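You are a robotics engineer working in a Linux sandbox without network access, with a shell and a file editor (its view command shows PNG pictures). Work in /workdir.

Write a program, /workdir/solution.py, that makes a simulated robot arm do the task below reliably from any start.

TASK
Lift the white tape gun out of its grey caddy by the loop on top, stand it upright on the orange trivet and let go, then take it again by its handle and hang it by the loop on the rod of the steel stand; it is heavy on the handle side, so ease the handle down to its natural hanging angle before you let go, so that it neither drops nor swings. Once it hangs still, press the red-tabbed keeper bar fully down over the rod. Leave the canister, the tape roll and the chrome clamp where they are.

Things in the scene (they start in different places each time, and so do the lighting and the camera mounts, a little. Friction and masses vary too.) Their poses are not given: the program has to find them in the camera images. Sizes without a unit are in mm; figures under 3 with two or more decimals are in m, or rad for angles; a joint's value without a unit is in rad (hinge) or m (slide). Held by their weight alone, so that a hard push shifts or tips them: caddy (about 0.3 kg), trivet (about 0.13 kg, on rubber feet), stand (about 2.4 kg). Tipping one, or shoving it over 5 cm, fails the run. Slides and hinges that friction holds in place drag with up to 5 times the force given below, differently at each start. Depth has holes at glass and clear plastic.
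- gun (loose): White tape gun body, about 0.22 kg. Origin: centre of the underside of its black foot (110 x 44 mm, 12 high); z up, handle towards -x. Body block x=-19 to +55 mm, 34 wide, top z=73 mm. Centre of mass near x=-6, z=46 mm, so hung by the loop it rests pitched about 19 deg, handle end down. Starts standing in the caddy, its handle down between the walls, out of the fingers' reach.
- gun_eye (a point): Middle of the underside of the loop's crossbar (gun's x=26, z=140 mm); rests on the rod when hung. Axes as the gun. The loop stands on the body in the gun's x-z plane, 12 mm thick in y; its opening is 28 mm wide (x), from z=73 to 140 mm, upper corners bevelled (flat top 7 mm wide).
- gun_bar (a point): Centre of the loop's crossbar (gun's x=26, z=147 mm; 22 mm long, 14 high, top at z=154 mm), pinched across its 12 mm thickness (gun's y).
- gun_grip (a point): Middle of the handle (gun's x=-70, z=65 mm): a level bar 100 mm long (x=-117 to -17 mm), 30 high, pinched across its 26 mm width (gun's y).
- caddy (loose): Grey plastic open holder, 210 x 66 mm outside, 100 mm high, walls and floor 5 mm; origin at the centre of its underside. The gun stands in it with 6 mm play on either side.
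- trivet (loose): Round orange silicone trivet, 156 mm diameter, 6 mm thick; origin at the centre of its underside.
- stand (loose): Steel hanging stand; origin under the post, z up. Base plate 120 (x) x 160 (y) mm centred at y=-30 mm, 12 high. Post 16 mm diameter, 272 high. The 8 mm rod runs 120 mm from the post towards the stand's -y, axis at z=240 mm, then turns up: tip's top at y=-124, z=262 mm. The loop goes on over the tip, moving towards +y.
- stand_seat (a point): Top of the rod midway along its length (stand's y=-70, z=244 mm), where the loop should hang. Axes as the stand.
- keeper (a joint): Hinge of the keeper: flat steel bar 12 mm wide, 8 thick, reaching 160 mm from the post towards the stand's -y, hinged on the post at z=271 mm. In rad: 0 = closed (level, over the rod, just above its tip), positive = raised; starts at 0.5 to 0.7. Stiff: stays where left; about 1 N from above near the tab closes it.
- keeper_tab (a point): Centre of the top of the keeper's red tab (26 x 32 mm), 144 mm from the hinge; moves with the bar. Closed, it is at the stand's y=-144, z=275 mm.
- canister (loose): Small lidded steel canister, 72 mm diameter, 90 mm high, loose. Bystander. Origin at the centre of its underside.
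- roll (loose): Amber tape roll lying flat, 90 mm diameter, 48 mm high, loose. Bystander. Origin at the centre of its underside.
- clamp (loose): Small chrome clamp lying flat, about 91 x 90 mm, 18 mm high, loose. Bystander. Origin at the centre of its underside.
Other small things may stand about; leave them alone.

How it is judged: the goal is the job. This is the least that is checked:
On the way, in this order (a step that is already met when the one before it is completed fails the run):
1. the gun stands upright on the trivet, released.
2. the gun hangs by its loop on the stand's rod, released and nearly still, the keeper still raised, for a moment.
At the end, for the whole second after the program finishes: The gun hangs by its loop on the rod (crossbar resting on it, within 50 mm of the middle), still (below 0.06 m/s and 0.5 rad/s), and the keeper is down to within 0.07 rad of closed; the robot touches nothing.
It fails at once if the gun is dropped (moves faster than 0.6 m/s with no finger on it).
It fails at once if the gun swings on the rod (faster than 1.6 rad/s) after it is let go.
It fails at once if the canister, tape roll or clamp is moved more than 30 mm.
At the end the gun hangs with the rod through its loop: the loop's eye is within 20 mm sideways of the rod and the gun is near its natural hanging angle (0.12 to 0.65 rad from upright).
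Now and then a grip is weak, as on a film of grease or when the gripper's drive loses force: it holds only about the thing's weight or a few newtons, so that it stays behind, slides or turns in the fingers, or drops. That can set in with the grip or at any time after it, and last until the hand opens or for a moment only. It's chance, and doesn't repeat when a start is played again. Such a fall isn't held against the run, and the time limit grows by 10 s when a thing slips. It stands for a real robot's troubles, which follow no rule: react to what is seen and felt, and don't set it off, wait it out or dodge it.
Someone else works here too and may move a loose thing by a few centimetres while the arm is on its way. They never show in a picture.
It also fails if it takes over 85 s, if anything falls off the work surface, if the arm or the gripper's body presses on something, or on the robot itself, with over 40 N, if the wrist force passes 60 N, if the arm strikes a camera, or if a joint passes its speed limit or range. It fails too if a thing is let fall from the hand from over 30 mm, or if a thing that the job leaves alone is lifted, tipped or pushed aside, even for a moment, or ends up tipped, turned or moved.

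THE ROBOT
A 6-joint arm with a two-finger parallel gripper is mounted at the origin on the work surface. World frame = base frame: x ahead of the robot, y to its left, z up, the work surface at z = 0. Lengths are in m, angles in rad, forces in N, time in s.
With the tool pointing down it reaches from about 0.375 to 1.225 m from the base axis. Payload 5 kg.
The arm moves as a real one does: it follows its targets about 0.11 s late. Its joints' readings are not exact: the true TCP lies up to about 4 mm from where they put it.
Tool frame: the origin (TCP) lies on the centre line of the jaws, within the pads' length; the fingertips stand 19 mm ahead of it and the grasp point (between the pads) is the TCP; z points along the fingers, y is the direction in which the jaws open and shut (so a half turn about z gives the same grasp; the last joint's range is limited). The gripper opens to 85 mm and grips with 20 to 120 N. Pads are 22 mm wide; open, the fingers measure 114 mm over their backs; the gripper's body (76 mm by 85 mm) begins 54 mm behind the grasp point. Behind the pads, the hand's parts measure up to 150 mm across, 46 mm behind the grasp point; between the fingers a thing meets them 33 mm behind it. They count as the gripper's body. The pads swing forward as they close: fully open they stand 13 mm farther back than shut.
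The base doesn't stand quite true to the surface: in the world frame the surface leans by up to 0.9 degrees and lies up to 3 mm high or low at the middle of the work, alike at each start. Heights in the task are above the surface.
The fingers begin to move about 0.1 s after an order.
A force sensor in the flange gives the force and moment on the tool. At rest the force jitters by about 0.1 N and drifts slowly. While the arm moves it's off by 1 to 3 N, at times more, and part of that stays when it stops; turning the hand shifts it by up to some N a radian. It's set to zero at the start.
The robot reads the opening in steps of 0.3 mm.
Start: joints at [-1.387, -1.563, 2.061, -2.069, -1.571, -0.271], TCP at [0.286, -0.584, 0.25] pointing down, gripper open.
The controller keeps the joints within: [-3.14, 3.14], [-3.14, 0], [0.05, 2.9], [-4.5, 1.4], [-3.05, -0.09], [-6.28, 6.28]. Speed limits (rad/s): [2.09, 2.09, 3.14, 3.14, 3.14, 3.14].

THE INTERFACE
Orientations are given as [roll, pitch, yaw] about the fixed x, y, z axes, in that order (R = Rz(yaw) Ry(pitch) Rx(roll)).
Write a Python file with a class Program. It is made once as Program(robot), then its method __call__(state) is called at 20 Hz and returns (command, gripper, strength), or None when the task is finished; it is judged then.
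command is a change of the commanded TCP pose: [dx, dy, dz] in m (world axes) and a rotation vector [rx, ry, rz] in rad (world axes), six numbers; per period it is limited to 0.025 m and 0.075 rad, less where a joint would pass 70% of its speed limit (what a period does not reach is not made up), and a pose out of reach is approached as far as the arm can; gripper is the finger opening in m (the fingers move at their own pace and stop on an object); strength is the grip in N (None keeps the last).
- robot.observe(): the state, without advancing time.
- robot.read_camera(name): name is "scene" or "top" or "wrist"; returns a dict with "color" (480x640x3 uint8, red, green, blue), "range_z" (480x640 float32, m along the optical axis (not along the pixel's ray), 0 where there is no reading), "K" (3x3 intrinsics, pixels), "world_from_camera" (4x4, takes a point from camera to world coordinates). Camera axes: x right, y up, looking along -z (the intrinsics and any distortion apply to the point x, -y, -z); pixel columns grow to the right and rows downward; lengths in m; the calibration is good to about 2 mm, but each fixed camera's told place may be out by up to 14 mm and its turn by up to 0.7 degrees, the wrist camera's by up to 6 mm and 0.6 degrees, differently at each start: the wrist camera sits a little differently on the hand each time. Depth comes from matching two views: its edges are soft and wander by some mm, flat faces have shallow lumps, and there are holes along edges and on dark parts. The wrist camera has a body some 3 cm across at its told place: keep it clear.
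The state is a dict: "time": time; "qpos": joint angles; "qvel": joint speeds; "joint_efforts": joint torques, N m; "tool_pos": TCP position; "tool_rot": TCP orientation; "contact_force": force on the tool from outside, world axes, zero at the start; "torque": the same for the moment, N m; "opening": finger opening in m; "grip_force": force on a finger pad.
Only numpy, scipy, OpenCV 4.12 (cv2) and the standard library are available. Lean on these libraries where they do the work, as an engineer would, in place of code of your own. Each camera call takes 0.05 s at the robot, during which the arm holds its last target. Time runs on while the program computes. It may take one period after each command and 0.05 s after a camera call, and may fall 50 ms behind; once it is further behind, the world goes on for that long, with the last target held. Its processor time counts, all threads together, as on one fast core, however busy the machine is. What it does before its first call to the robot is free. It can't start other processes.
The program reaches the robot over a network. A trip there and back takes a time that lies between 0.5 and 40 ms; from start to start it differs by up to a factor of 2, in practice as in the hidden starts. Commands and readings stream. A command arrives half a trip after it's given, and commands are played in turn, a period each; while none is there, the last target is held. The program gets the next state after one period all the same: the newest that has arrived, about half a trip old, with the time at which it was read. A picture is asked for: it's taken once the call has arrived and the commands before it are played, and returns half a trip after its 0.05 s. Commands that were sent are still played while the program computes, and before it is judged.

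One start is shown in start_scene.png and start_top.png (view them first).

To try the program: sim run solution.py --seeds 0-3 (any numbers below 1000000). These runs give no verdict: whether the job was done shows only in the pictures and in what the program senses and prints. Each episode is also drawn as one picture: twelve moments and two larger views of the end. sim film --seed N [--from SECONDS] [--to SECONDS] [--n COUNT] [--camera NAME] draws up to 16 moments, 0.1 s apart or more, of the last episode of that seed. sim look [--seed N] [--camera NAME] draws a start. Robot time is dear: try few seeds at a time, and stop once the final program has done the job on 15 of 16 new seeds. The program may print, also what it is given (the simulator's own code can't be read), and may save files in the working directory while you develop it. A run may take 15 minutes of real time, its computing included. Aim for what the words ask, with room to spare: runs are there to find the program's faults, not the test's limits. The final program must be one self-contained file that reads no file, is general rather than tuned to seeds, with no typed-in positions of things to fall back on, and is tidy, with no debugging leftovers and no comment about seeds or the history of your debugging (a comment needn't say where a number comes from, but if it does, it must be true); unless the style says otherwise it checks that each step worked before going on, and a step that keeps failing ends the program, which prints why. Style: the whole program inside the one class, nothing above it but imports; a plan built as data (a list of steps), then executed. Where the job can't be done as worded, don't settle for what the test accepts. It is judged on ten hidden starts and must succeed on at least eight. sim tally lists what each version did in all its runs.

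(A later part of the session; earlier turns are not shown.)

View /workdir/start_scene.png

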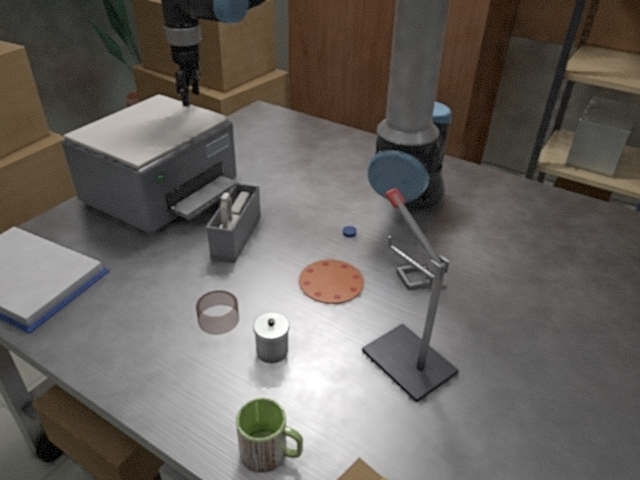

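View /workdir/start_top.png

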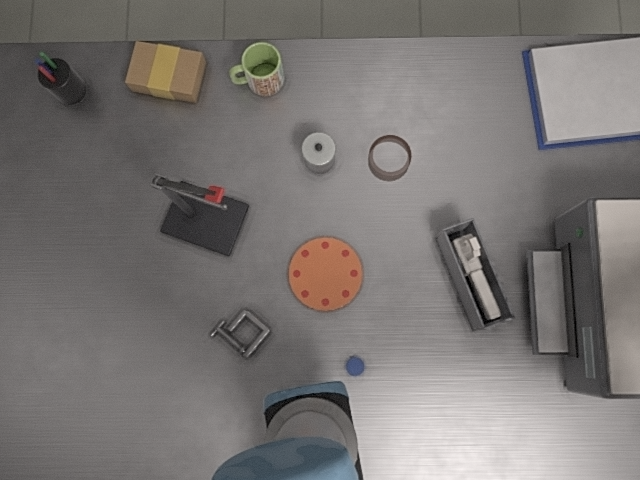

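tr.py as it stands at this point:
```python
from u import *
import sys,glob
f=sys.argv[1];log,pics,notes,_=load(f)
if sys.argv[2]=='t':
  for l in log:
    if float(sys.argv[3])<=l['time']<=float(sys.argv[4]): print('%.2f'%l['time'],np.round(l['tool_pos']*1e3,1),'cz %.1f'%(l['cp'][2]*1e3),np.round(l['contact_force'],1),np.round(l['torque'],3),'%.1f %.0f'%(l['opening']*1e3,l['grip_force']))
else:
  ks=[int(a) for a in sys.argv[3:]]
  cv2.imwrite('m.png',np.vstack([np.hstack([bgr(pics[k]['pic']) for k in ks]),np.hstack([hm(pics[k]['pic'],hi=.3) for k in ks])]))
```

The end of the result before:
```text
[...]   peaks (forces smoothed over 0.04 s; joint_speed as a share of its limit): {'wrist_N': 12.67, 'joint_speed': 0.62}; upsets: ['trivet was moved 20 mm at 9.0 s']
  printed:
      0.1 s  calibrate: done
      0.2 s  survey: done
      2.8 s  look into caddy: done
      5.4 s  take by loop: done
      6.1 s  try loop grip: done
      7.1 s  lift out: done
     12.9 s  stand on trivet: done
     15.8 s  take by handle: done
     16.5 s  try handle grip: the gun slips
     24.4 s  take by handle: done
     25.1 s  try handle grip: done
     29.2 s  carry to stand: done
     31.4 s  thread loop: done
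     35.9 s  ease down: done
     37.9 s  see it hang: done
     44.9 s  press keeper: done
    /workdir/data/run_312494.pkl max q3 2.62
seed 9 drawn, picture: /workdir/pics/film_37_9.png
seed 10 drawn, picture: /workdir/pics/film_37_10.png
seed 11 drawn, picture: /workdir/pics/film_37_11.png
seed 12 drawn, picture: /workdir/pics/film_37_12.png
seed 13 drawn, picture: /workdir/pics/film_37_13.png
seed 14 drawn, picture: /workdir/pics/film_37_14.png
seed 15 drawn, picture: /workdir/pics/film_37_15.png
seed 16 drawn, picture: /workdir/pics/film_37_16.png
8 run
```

```bash
cd /workdir; sed -n 6,14p data/run_344850.txt | cut -c1-150; python3 tr.py 344850 t 7 13.5 | awk 'NR%3==0'; echo;  sed -n 12,24p data/run_341604.txt| cut -c1-150; python3 tr.py 341604 t 15.8 21 | awk 'NR%3==0'; echo; sed -n 12,24p data/run_312494.txt| cut -c1-150; python3 tr.py 312494 t 15.5 21 | awk 'NR%3==0'; cat data/run_310031.txt | tail -22 | cut -c1-200
```

```text
 5.90 #6 gun m0.96 t0.00 n1743 [ 567.4 -312.9   26. ] [-0.006 -0.008 -0.266] hand [ 26.1  -0.  143.1] p0.006 op10.6 f97 eye [-183.7 -576.6  164.9] [-0
 6.97 #7 gun m0.96 t0.00 n1575 [ 589.1 -318.8  137.5] [-0.006 -0.163 -0.265] hand [ 26.3  -0.  144.9] p0.161 op10.6 f92 eye [-182.7 -577.1  279. ] [-0
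 8.78 #8 gun m0.96 t0.00 n1916 [512.2  41.4 134.6] [ 0.001 -0.15   0.559] hand [ 26.2  -0.  146.4] p0.311 op10.3 f90 eye [-160.8 -205.4  275.6] [ 0.  
 9.70 #9 gun m0.96 t0.00 n1896 [491.9  30.5  41.9] [-0.006 -0.151  0.562] hand [ 26.2  -0.  146.4] p0.311 op10.3 f90 eye [-183.7 -209.7  182.9] [-0.00
14.72 #10 gun m0.99 t0.00 n1766 [492.4  30.2   4.6] [-0.006  0.003  0.576] hand [ 26.   -0.8 214.8] p0.157 op84.9 f0 eye [-163.2 -203.5  142.9] [-0.00
16.08 #11 gun m0.99 t0.00 n1689 [494.2  30.5   4.6] [-0.006  0.003  0.568] hand [-71.7   0.3 115. ] p0.000 op84.9 f0 eye [-161.3 -204.   142.9] [-0.00
16.90 #12 gun m1.00 t0.00 n1526 [494.1  30.3   4.7] [-0.006  0.003  0.565] hand [-69.8  -0.1  65. ] p0.000 op84.9 f0 eye [-161.4 -204.2  142.9] [-0.00
17.66 #13 gun m0.96 t0.00 n1811 [494.5  30.3   4.9] [-0.007 -0.     0.565] hand [-70.   -0.   65.2] p0.003 op24.8 f98 eye [-161.5 -204.4  143.2] [-0.0
18.38 #14 gun m0.96 t0.00 n1828 [494.   30.4  24.4] [-0.006  0.002  0.565] hand [-70.   -0.   65.2] p0.002 op24.8 f98 eye [-161.6 -204.1  162.7] [-0.0
7.12 [ 591.5 -317.7  284.7] cz 284.9 [ 5.5 -0.3 -2.7] [-0.196  0.062 -0.081] 10.6 92
7.27 [ 588.4 -303.   284.5] cz 284.7 [ 5.8 -2.9 -2.9] [-0.331 -0.01  -0.085] 10.6 92
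7.42 [ 580.9 -266.2  284.5] cz 284.5 [ 5.5  1.2 -2.9] [-0.055 -0.014 -0.094] 10.6 92
7.57 [ 572.  -223.2  284.4] cz 284.4 [ 3.7  1.6 -2.4] [ 0.006 -0.055 -0.101] 10.6 92
7.72 [ 562.9 -179.7  284.2] cz 284.2 [ 4.5  0.  -1.8] [ 0.037 -0.113 -0.104] 10.6 92
7.87 [ 553.8 -136.3  284.1] cz 284.0 [ 4.7  0.6 -2.4] [ 0.064 -0.164 -0.103] 10.6 92
8.02 [544.7 -92.9 283.9] cz 283.9 [ 3.6 -0.3 -4.1] [ 0.081 -0.207 -0.096] 10.6 91
8.17 [535.6 -49.4 283.7] cz 283.7 [ 3.2  3.2 -2. ] [ 0.12  -0.265 -0.092] 10.6 90
8.32 [526.5  -6.1 283.5] cz 283.5 [ 2.9  2.6 -0.9] [ 0.235 -0.301 -0.11 ] 10.6 89
8.47 [518.8  29.4 283.4] cz 283.5 [ 3.2  3.6 -2.4] [ 0.563 -0.266 -0.137] 10.3 90
8.62 [516.   42.  283.3] cz 283.5 [ 2.6  2.5 -1.7] [ 0.374 -0.335 -0.111] 10.3 90
8.83 [515.7  43.4 283.3] cz 280.9 [ 2.6  1.6 -2.9] [ 0.216 -0.339 -0.087] 10.3 90
8.98 [515.2  43.  280.6] cz 256.5 [ 3.2  2.4 -0.9] [ 0.24  -0.357 -0.093] 10.3 90
9.13 [510.9  40.6 259.6] cz 217.7 [ 4.2  3.1 -1.5] [ 0.214 -0.378 -0.083] 10.3 90
9.28 [502.4  36.8 223.2] cz 193.4 [ 2.6  2.3 -4.3] [ 0.196 -0.331 -0.088] 10.3 90
9.43 [495.9  34.2 196.8] cz 190.7 [ 2.   1.3 -4.4] [ 0.225 -0.29  -0.089] 10.3 90
9.58 [494.7  33.5 190.9] cz 190.7 [ 2.6  2.4 -3.1] [ 0.216 -0.326 -0.082] 10.3 90
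9.80 [494.8  33.4 190.5] cz 188.2 [ 2.7  1.7 -2.6] [ 0.226 -0.318 -0.079] 10.3 90
9.95 [494.9  33.3 188.2] cz 177.4 [ 2.5  2.4 -1.8] [ 0.228 -0.318 -0.085] 10.3 90
10.10 [494.8  33.2 178.8] cz 166.6 [ 2.1  1.9 -2.4] [ 0.231 -0.326 -0.077] 10.3 90
10.25 [494.4  33.  168.2] cz 164.1 [ 2.3  1.  -2.5] [ 0.24  -0.338 -0.09 ] 10.3 90
10.40 [494.3  33.  164.3] cz 164.1 [ 3.   2.6 -2.5] [ 0.236 -0.34  -0.082] 10.3 90
10.55 [494.4  33.  163.9] cz 164.1 [ 2.6  2.3 -2.3] [ 0.222 -0.334 -0.079] 10.3 90
10.70 [494.4  33.  163.9] cz 163.6 [ 2.7  2.5 -2.5] [ 0.226 -0.333 -0.073] 10.3 90
10.85 [494.4  32.9 163.5] cz 162.8 [ 2.8  2.2 -2.2] [ 0.232 -0.333 -0.08 ] 10.3 90
11.00 [494.4  33.  162.8] cz 162.1 [ 2.4  2.8 -2.4] [ 0.236 -0.334 -0.075] 10.3 90
11.15 [494.4  32.9 162. ] cz 161.3 [ 2.8  2.  -2.3] [ 0.242 -0.344 -0.085] 10.3 90
11.30 [494.6  32.9 161.5] cz 161.8 [3.5 2.6 1.5] [ 0.32  -0.315 -0.096] 10.3 90
11.45 [494.5  32.9 161.7] cz 161.8 [ 3.   2.2 -2.4] [ 0.215 -0.326 -0.08 ] 10.3 98
11.60 [494.4  32.9 161.7] cz 161.8 [ 2.7  2.4 -2.3] [ 0.222 -0.32  -0.083] 10.6 78
11.75 [494.4  32.9 161.7] cz 161.8 [ 2.6  2.  -2.2] [ 0.232 -0.332 -0.083] 10.9 65
11.90 [494.4  32.9 161.7] cz 161.8 [ 2.7  2.1 -2.7] [ 0.232 -0.331 -0.075] 11.2 53
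12.05 [494.4  33.  161.7] cz 161.8 [ 2.9  2.  -2.5] [ 0.227 -0.332 -0.082] 11.4 41
12.20 [494.4  33.  161.7] cz 161.8 [ 2.7  2.  -2.4] [ 0.235 -0.324 -0.088] 11.4 40
12.35 [494.4  33.  161.7] cz 161.8 [ 3.1  2.2 -2.5] [ 0.236 -0.327 -0.081] 11.4 27
12.50 [494.4  32.9 161.7] cz 161.7 [ 3.   2.2 -2.1] [ 0.235 -0.326 -0.077] 11.7 21
12.65 [494.6  33.1 161.5] cz 158.8 [ 2.8  1.9 -2.6] [ 0.207 -0.296 -0.087] 11.7 21
12.80 [497.7  34.6 159.6] cz 154.5 [4.1 4.  9.3] [ 0.34   0.235 -0.181] 11.7 23
12.95 [505.2  39.1 155.8] cz 150.4 [4.7 4.1 8.4] [ 0.451  0.07  -0.172] 11.7 23
13.10 [512.1  43.4 151.6] cz 149.3 [4.2 4.3 7.2] [ 0.458 -0.055 -0.167] 11.7 23
13.25 [514.8  44.7 150.4] cz 149.3 [-3.3  0.4 23. ] [-0.914  2.532 -0.176] 11.7 25
13.40 [514.4  45.2 149.4] cz 149.3 [ 2.8  2.1 -0.2] [ 0.144 -0.208 -0.084] 29.9 0

15.41 #12 gun m1.00 t0.00 n1535 [513.2   5.9   4.9] [0.004 0.008 0.518] hand [-70.3   0.5  65.3] p0.000 op84.9 f0 eye [-177.  -213.   137.3] [0.015 0.
16.19 #13 gun m0.96 t0.00 n1985 [513.5   5.8   4.9] [0.004 0.007 0.518] hand [-70.    0.   65.2] p0.001 op24.8 f98 eye [-176.9 -213.2  137.4] [0.014 0
16.93 #14 gun m0.83 t0.35 n1835 [503.3   0.3  35.3] [0.004 0.001 0.518] hand [-58.2   0.   55. ] p0.007 op25.8 f8 eye [-188.6 -216.7  168. ] [0.015 0.
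16.93 #14 gun m0.99 t0.00 n1750 [513.1   6.    5.1] [0.004 0.007 0.518] hand [-70.1   0.   84.8] p0.001 op25.8 f8 eye [-177.2 -213.   137.5] [0.015 0.
17.07 #15 gun m0.99 t0.00 n1747 [513.1   6.    5.1] [0.004 0.007 0.518] hand [-70.1   0.   84.8] p0.001 op25.8 f8 eye [-177.1 -213.   137.6] [0.015 0.
20.95 #16 gun m0.99 t0.00 n2550 [511.    7.6   5.8] [0.004 0.007 0.518] hand [-70.1  -1.9 253.7] p-0.007 op84.9 f0 eye [-178.8 -211.   138.3] [0.015 0
22.18 #17 gun m1.00 t0.00 n1764 [512.1   7.1   5.2] [0.005 0.007 0.527] hand [-70.7   1.7 115.6] p0.000 op84.9 f0 eye [-178.  -211.5  137.7] [0.015 0.
23.00 #18 gun m1.00 t0.00 n1525 [512.9   6.3   4.9] [0.004 0.007 0.521] hand [-70.3   0.7  65.3] p0.000 op84.9 f0 eye [-177.4 -212.6  137.4] [0.015 0.
23.77 #19 gun m0.96 t0.00 n1972 [513.4   6.2   5. ] [0.004 0.005 0.521] hand [-70.2  -0.   65.3] p0.001 op24.8 f98 eye [-177.1 -212.7  137.5] [0.014 0
24.51 #20 gun m0.96 t0.00 n1976 [512.9   6.4  24.6] [0.005 0.006 0.521] hand [-70.2  -0.   65.3] p0.001 op24.8 f98 eye [-177.1 -212.7  157. ] [0.015 0
25.59 #21 gun m0.96 t0.00 n1961 [512.8   6.3 139.7] [0.005 0.008 0.521] hand [-70.1  -0.   65.4] p-0.001 op24.8 f98 eye [-175.8 -213.6  272.2] [0.015 
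26.92 #22 stand m0.99 t0.00 n1591 [645.3 259.6  -0.3] [0.002 0.008 0.224]
26.92 #22 gun m0.96 t0.00 n1953 [679.8  69.  148.8] [-0.008 -0.013  0.241] hand [-70.   -0.   65.3] p0.001 op24.8 f98 eye [  15.2 -191.2  286. ] [-0.0
15.91 [452.9 -28.8  70.4] cz 70.4 [5.  4.2 0.4] [-0.003 -0.018  0.03 ] 31.8 0
16.06 [453.2 -28.9  70.6] cz 70.4 [4.1 4.5 5.2] [0.062 0.15  0.037] 24.8 98
16.29 [453.  -28.8  70.5] cz 74.2 [ 5.1  3.7 -0. ] [-0.127 -0.144  0.005] 25.8 9
16.44 [452.8 -28.7  73.5] cz 86.6 [ 5.3  4.  -1.1] [-0.091 -0.067  0.006] 25.8 7
16.59 [452.9 -28.7  83.9] cz 90.4 [ 5.1  3.8 -0.3] [0.065 0.05  0.042] 25.8 5
16.74 [453.  -28.8  89.7] cz 90.4 [ 5.2  3.8 -1. ] [0.046 0.018 0.044] 25.8 8
17.12 [452.9 -28.7  90.4] cz 90.8 [ 5.4  4.  -1.2] [ 0.018 -0.082  0.038] 25.8 8
17.27 [452.8 -28.7  90.7] cz 92.7 [ 5.2  4.3 -1. ] [-0.01   0.001  0.036] 25.8 8
17.43 [452.9 -28.8  92.3] cz 93.2 [ 4.8  3.9 -0.9] [0.035 0.013 0.047] 25.8 8
17.57 [452.9 -28.8  93.1] cz 93.2 [ 5.1  4.1 -0.7] [ 0.045 -0.012  0.05 ] 25.8 8
17.73 [452.9 -28.8  93.2] cz 93.2 [ 4.9  3.9 -0.9] [ 0.041 -0.027  0.036] 25.8 8
17.88 [452.9 -28.8  93.1] cz 92.5 [4.1 4.3 0.6] [0.086 0.15  0.04 ] 25.8 8
18.02 [452.9 -28.8  92.6] cz 91.7 [4.3 4.6 0.8] [0.136 0.075 0.042] 25.8 8
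18.18 [452.9 -28.8  91.9] cz 91.0 [4.5 4.1 1. ] [0.126 0.065 0.043] 25.8 9
18.32 [452.9 -28.8  91.1] cz 90.2 [4.5 4.2 0.9] [0.119 0.058 0.049] 25.8 9
18.48 [452.9 -28.8  90.4] cz 89.5 [4.4 4.4 0.9] [0.114 0.055 0.04 ] 25.8 9
18.62 [452.9 -28.9  89.6] cz 88.7 [4.8 3.9 0.6] [0.1   0.047 0.045] 25.8 8
18.77 [453.  -28.9  88.9] cz 88.0 [4.3 3.8 0.8] [0.088 0.046 0.047] 25.8 8
18.93 [452.9 -28.8  88.1] cz 87.2 [4.9 4.3 0.5] [0.087 0.032 0.051] 25.8 8
19.07 [452.9 -28.9  87.4] cz 86.5 [4.7 4.  1.2] [0.077 0.021 0.042] 25.8 8
19.23 [452.9 -28.9  86.6] cz 86.2 [5.1 3.8 1.2] [0.064 0.02  0.044] 25.8 8
19.38 [452.9 -28.9  86.2] cz 86.2 [5.1 3.9 0.8] [ 0.011 -0.002  0.025] 35.4 0
19.52 [452.9 -28.9  86.2] cz 86.2 [5.  3.8 0.2] [ 0.007 -0.019  0.023] 57.7 0
19.68 [452.9 -28.9  86.2] cz 86.2 [5.  4.  0.5] [ 0.004 -0.012  0.022] 78.6 0
19.82 [452.9 -28.9  86.2] cz 86.2 [4.6 3.8 0.4] [ 0.011 -0.007  0.022] 84.9 0
19.98 [452.9 -28.9  86.2] cz 90.0 [4.8 3.7 0.4] [ 0.006 -0.024  0.02 ] 84.9 0
20.12 [452.7 -28.8  89.6] cz 125.5 [ 3.   3.4 -2.2] [ 0.002 -0.029  0.015] 84.9 0
20.27 [452.7 -28.8 118. ] cz 182.8 [ 4.8  4.8 -2.4] [0.001 0.003 0.026] 84.9 0
20.43 [453.6 -29.2 171.3] cz 236.9 [ 5.7  0.4 -2.2] [-0.008  0.002  0.024] 84.9 0
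20.57 [453.8 -29.3 225.9] cz 259.3 [6.9 3.8 0.1] [-0.012  0.021  0.03 ] 84.9 0
20.73 [453.6 -29.2 255.4] cz 260.0 [5.5 2.7 1.6] [-0.006  0.034  0.017] 84.9 0
20.88 [453.1 -28.9 259.9] cz 260.0 [ 4.8  4.1 -0.5] [-0.006  0.03   0.022] 84.9 0

15.04 #12 gun m1.00 t0.00 n1548 [481.8  16.3   5. ] [ 0.002 -0.     0.54 ] hand [-69.8   0.6  65.1] p0.000 op84.9 f0 eye [-193.1 -165.1  139.9] [ 0.01
15.81 #13 gun m0.95 t0.00 n1937 [482.3  16.2   5.2] [ 0.002 -0.003  0.54 ] hand [-70.    0.   65.2] p0.003 op24.8 f98 eye [-193.2 -165.3  140.2] [ 0.0
16.52 #14 gun m0.95 t0.00 n1941 [477.9  14.1  19.3] [0.002 0.063 0.54 ] hand [-69.9  -0.   66.3] p-0.063 op24.8 f99 eye [-189.2 -164.4  152.2] [0.018 
16.59 #15 gun m0.96 t0.00 n1950 [477.8  14.1  19.2] [0.003 0.064 0.54 ] hand [-69.9  -0.   66.3] p-0.064 op24.8 f99 eye [-189.2 -164.4  152. ] [0.018 
21.56 #16 gun m0.99 t0.00 n2503 [482.2  19.2   5.2] [ 0.003 -0.002  0.542] hand [-71.3  -1.7 254.9] p0.001 op84.9 f0 eye [-192.  -162.5  140.2] [ 0.01
22.79 #17 gun m0.99 t0.00 n1767 [482.3  17.5   5.2] [ 0.003 -0.002  0.545] hand [-69.2   1.7 115. ] p0.000 op84.9 f0 eye [-192.5 -164.   140.1] [ 0.01
23.61 #18 gun m1.00 t0.00 n1548 [482.4  16.7   5.1] [ 0.003 -0.002  0.542] hand [-69.7   0.6  65.1] p0.000 op84.9 f0 eye [-192.7 -164.9  140. ] [ 0.01
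24.38 #19 gun m0.95 t0.00 n1956 [482.9  16.7   5.3] [ 0.002 -0.004  0.542] hand [-70.1   0.   65.2] p0.003 op24.8 f98 eye [-192.6 -165.1  140.3] [ 0.0
25.09 #20 gun m0.95 t0.00 n1952 [482.4  16.9  24.8] [ 0.003 -0.003  0.542] hand [-70.2   0.   65.2] p0.002 op24.8 f98 eye [-192.8 -165.1  159.8] [ 0.0
26.16 #21 gun m0.95 t0.00 n1938 [482.2  16.8 139.7] [ 0.003 -0.     0.542] hand [-70.1   0.   65.3] p-0.001 op24.8 f98 eye [-193.  -166.9  274.6] [ 0.
27.52 #22 stand m1.00 t0.00 n1827 [640.3 264.8  -0.8] [ 0.002 -0.     0.321]
27.52 #22 gun m0.95 t0.00 n1942 [672.2  56.9 145. ] [-0.016  0.002  0.36 ] hand [-70.    0.   65.2] p0.001 op24.8 f98 eye [  -7.3 -203.6  282.1] [-0.0
28.42 #23 stand m1.00 t0.00 n1677 [640.4 264.2  -1.4] [0.001 0.    0.319]
15.64 [422.1 -19.9  70.2] cz 70.0 [-6.3  4.9  5.2] [0.277 0.404 0.198] 24.8 98
15.86 [422.  -19.9  70.2] cz 71.3 [-4.9  4.5  0.5] [0.059 0.098 0.159] 25.3 53
16.01 [421.7 -19.7  71.6] cz 82.3 [-5.2  4.7 -2.5] [0.173 0.225 0.18 ] 25.6 42
16.16 [421.7 -19.7  81. ] cz 89.8 [-5.5  5.7 -1.9] [0.16  0.344 0.187] 24.8 98
16.31 [421.9 -19.8  88.7] cz 90.0 [-5.5  4.5 -2.2] [0.094 0.37  0.182] 24.8 99
16.46 [421.8 -19.8  89.8] cz 89.9 [-5.3  4.4 -2.8] [0.1   0.377 0.172] 24.8 99
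16.74 [421.9 -19.6  89.6] cz 86.1 [-5.6  4.3 -2.6] [0.081 0.404 0.178] 24.8 99
16.89 [423.6 -18.7  86.3] cz 82.3 [-6.1  3.2 -2.2] [0.108 0.378 0.187] 24.8 99
17.04 [425.2 -17.6  82.7] cz 82.2 [-5.4  4.4 -2.8] [0.113 0.373 0.19 ] 24.8 99
17.19 [425.5 -17.4  82.1] cz 82.2 [-5.6  4.6 -2. ] [0.117 0.388 0.179] 24.8 99
17.34 [425.6 -17.4  82.1] cz 81.9 [-5.5  4.7 -2.3] [0.116 0.384 0.186] 24.8 99
17.49 [425.6 -17.4  81.8] cz 81.2 [-5.5  4.6 -1.7] [0.115 0.377 0.183] 24.8 99
17.64 [425.6 -17.4  81.1] cz 80.4 [-5.6  4.7 -2.5] [0.116 0.381 0.18 ] 24.8 99
17.79 [425.6 -17.4  80.4] cz 79.7 [-5.4  4.5 -1.9] [0.112 0.375 0.181] 24.8 99
17.94 [425.6 -17.4  79.6] cz 78.9 [-5.3  4.1 -2.3] [0.107 0.381 0.173] 24.8 99
18.09 [425.7 -17.5  79. ] cz 79.2 [-6.7  4.2  1. ] [0.247 0.28  0.209] 24.8 99
18.24 [425.8 -17.5  79. ] cz 79.2 [-5.   4.4  0.2] [0.307 0.023 0.189] 24.8 99
18.39 [425.8 -17.5  79.2] cz 79.2 [-5.1  4.5 -0.7] [0.205 0.085 0.169] 24.8 99
18.54 [425.7 -17.5  79.2] cz 79.2 [-5.2  4.5 -0.5] [0.191 0.126 0.169] 25.0 68
18.69 [425.7 -17.5  79.2] cz 79.2 [-5.1  4.5 -0.8] [0.188 0.147 0.178] 25.3 59
18.84 [425.7 -17.5  79.2] cz 79.2 [-5.3  4.8 -0.7] [0.186 0.153 0.171] 25.3 59
18.99 [425.7 -17.5  79.1] cz 79.2 [-5.2  4.6 -0.9] [0.173 0.169 0.171] 25.6 43
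19.14 [425.7 -17.5  79.1] cz 79.2 [-5.2  4.6 -1.2] [0.166 0.198 0.168] 25.6 26
19.29 [425.7 -17.5  79.1] cz 79.2 [-5.3  4.4 -1.4] [0.158 0.197 0.17 ] 25.8 19
19.44 [425.7 -17.5  79.1] cz 77.4 [-5.6  4.6 -0.3] [0.158 0.262 0.186] 25.8 19
19.59 [425.3 -17.9  77.4] cz 72.0 [-5.8  3.9  2.5] [0.279 0.193 0.196] 25.8 19
19.74 [423.1 -19.2  72.8] cz 70.3 [-6.1  3.7  2. ] [0.171 0.082 0.152] 25.8 19
19.89 [422.4 -19.9  70.9] cz 70.3 [-7.6  6.3 14. ] [0.845 0.478 0.297] 25.8 20
20.04 [421.9 -19.8  70.4] cz 70.3 [-5.2  4.9  0.2] [0.22  0.233 0.165] 45.2 0
20.19 [421.9 -19.8  70.3] cz 70.3 [-4.9  5.   0.5] [0.216 0.225 0.164] 67.2 0
20.34 [421.9 -19.8  70.4] cz 70.3 [-5.2  5.2  0.3] [0.217 0.216 0.17 ] 84.9 0
20.49 [421.9 -19.8  70.3] cz 71.0 [-4.7  4.8  0.4] [0.211 0.229 0.165] 84.9 0
20.64 [421.8 -19.7  71.8] cz 93.1 [-5.4  4.5 -1.6] [0.196 0.228 0.179] 84.9 0
20.79 [421.6 -19.7  92.5] cz 146.2 [-5.1  5.6 -2.4] [0.181 0.259 0.179] 84.9 0
20.94 [422.4 -20.1 141.5] cz 203.1 [-5.1  3.8 -2.5] [0.186 0.237 0.178] 84.9 0
20.70 #18 gun m0.96 t0.00 n1789 [565.6 163.8 141.8] [ 0.003 -0.001 -0.255] hand [-70.1  -0.   65.3] p0.002 op24.8 f98 eye [   0. -142.  280.] [ 0.    -0.     0.001]
21.89 #19 stand m0.99 t0.00 n1514 [628.4 294.1  -2.2] [ 0.003 -0.    -0.254]
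21.89 #19 gun m0.96 t0.00 n1814 [576.1 205.5 141.5] [ 0.003  0.001 -0.255] hand [-70.   -0.   65.3] p0.001 op24.8 f98 eye [ -0.3 -98.6 280. ] [ 0.     0.001 -0.001]
23.09 #20 stand m1.00 t0.00 n2224 [628.2 292.8  -2.5] [ 0.002  0.    -0.254]
23.09 #20 gun m0.96 t0.00 n1808 [583.6 233.  111.5] [ 0.002  0.    -0.254] hand [-70.   -0.   65.3] p0.001 op24.8 f98 eye [ -0.4 -68.8 250.1] [ 0.  0. -0.]
26.23 #21 stand m1.00 t0.00 n1563 [628.6 294.1  -3.1] [ 0.003  0.    -0.248]
26.23 #21 gun m0.96 t0.00 n1804 [632.  220.4  99.7] [ 0.002 -0.363 -0.255] hand [-70.1  -0.   65.3] p0.004 op24.8 f98 eye [ -0.9 -70.1 240. ] [-0.001 -0.363 -0.006]
27.93 #22 gun m1.00 t0.00 n1660 [632.1 220.6  99.5] [-0.003 -0.365 -0.248] hand [-69.5  -0.1 105.6] p0.006 op65.0 f0 eye [ -1.2 -69.3 239.8] [-0.007 -0.365  0.001]
28.11 #23 gun m0.99 t0.00 n1659 [632.1 220.8  99.3] [ 0.002 -0.363 -0.25 ] hand [-69.6   0.  105.6] p0.003 op65.0 f0 eye [ -0.9 -69.8 239.7] [-0.001 -0.363 -0.001]
28.24 #24 gun m0.99 t0.00 n1660 [632.  220.5  99.4] [ 0.    -0.364 -0.251] hand [-69.4   0.1 105.7] p0.005 op65.0 f0 eye [ -1.2 -69.8 239.7] [-0.003 -0.365 -0.002]
28.42 #25 gun m0.99 t0.00 n1644 [632.1 220.8  99.5] [ 0.003 -0.365 -0.25 ] hand [-69.5   0.1 105.6] p0.005 op65.0 f0 eye [ -1.2 -69.8 239.8] [-0.    -0.365 -0.001]
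28.60 #26 gun m0.99 t0.00 n1649 [631.8 220.2  99.4] [-0.008 -0.365 -0.249] hand [-69.3  -0.3 105.7] p0.006 op65.0 f0 eye [ -1.3 -69.1 239.7] [-0.011 -0.365 -0.   ]
28.79 #27 gun m0.99 t0.00 n1655 [632.1 220.6  99.5] [-0.001 -0.364 -0.25 ] hand [-69.6  -0.  105.6] p0.005 op65.0 f0 eye [ -1.1 -69.6 239.8] [-0.004 -0.364 -0.001]
28.99 #28 gun m0.99 t0.00 n1648 [632.1 220.9  99.4] [ 0.004 -0.364 -0.25 ] hand [-69.5   0.2 105.6] p0.005 op65.0 f0 eye [ -1.1 -70.  239.7] [ 0.001 -0.364 -0.001]
29.18 #29 gun m0.99 t0.00 n1654 [632.  220.6  99.5] [ 0.001 -0.365 -0.252] hand [-69.4  -0.  105.6] p0.006 op65.0 f0 eye [ -1.3 -69.8 239.8] [-0.003 -0.365 -0.003]
31.06 #30 stand m0.93 t0.00 n2359 [628.4 297.8  -1.5] [ 0.003 -0.    -0.262]
31.06 #30 keeper m0.97 t0.01 n1589 [628.3 296.9 269.5] [-0.668 -0.    -0.262]
31.96 #31 stand m0.94 t0.00 n2606 [628.4 297.3  -1.6] [ 0.003 -0.    -0.258]
31.96 #31 keeper m0.96 t0.01 n1726 [628.1 296.4 269.4] [-0.67  -0.    -0.258]
37.41 #32 stand m0.91 t0.00 n2265 [628.4 297.1  -1.6] [ 0.003 -0.    -0.258]
37.41 #32 keeper m0.97 t0.03 n1230 [628.2 296.2 269.4] [ 0.001 -0.    -0.258]
37.41 #32 gun m0.98 t0.00 n1317 [631.7 223.3 101.5] [ 0.008 -0.369 -0.258] hand [ 98.8 -41.1 310.6] p0.369 op84.9 f0 eye [ -1.  -70.8 240.2] [ 0.005 -0.369  0.001]
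```

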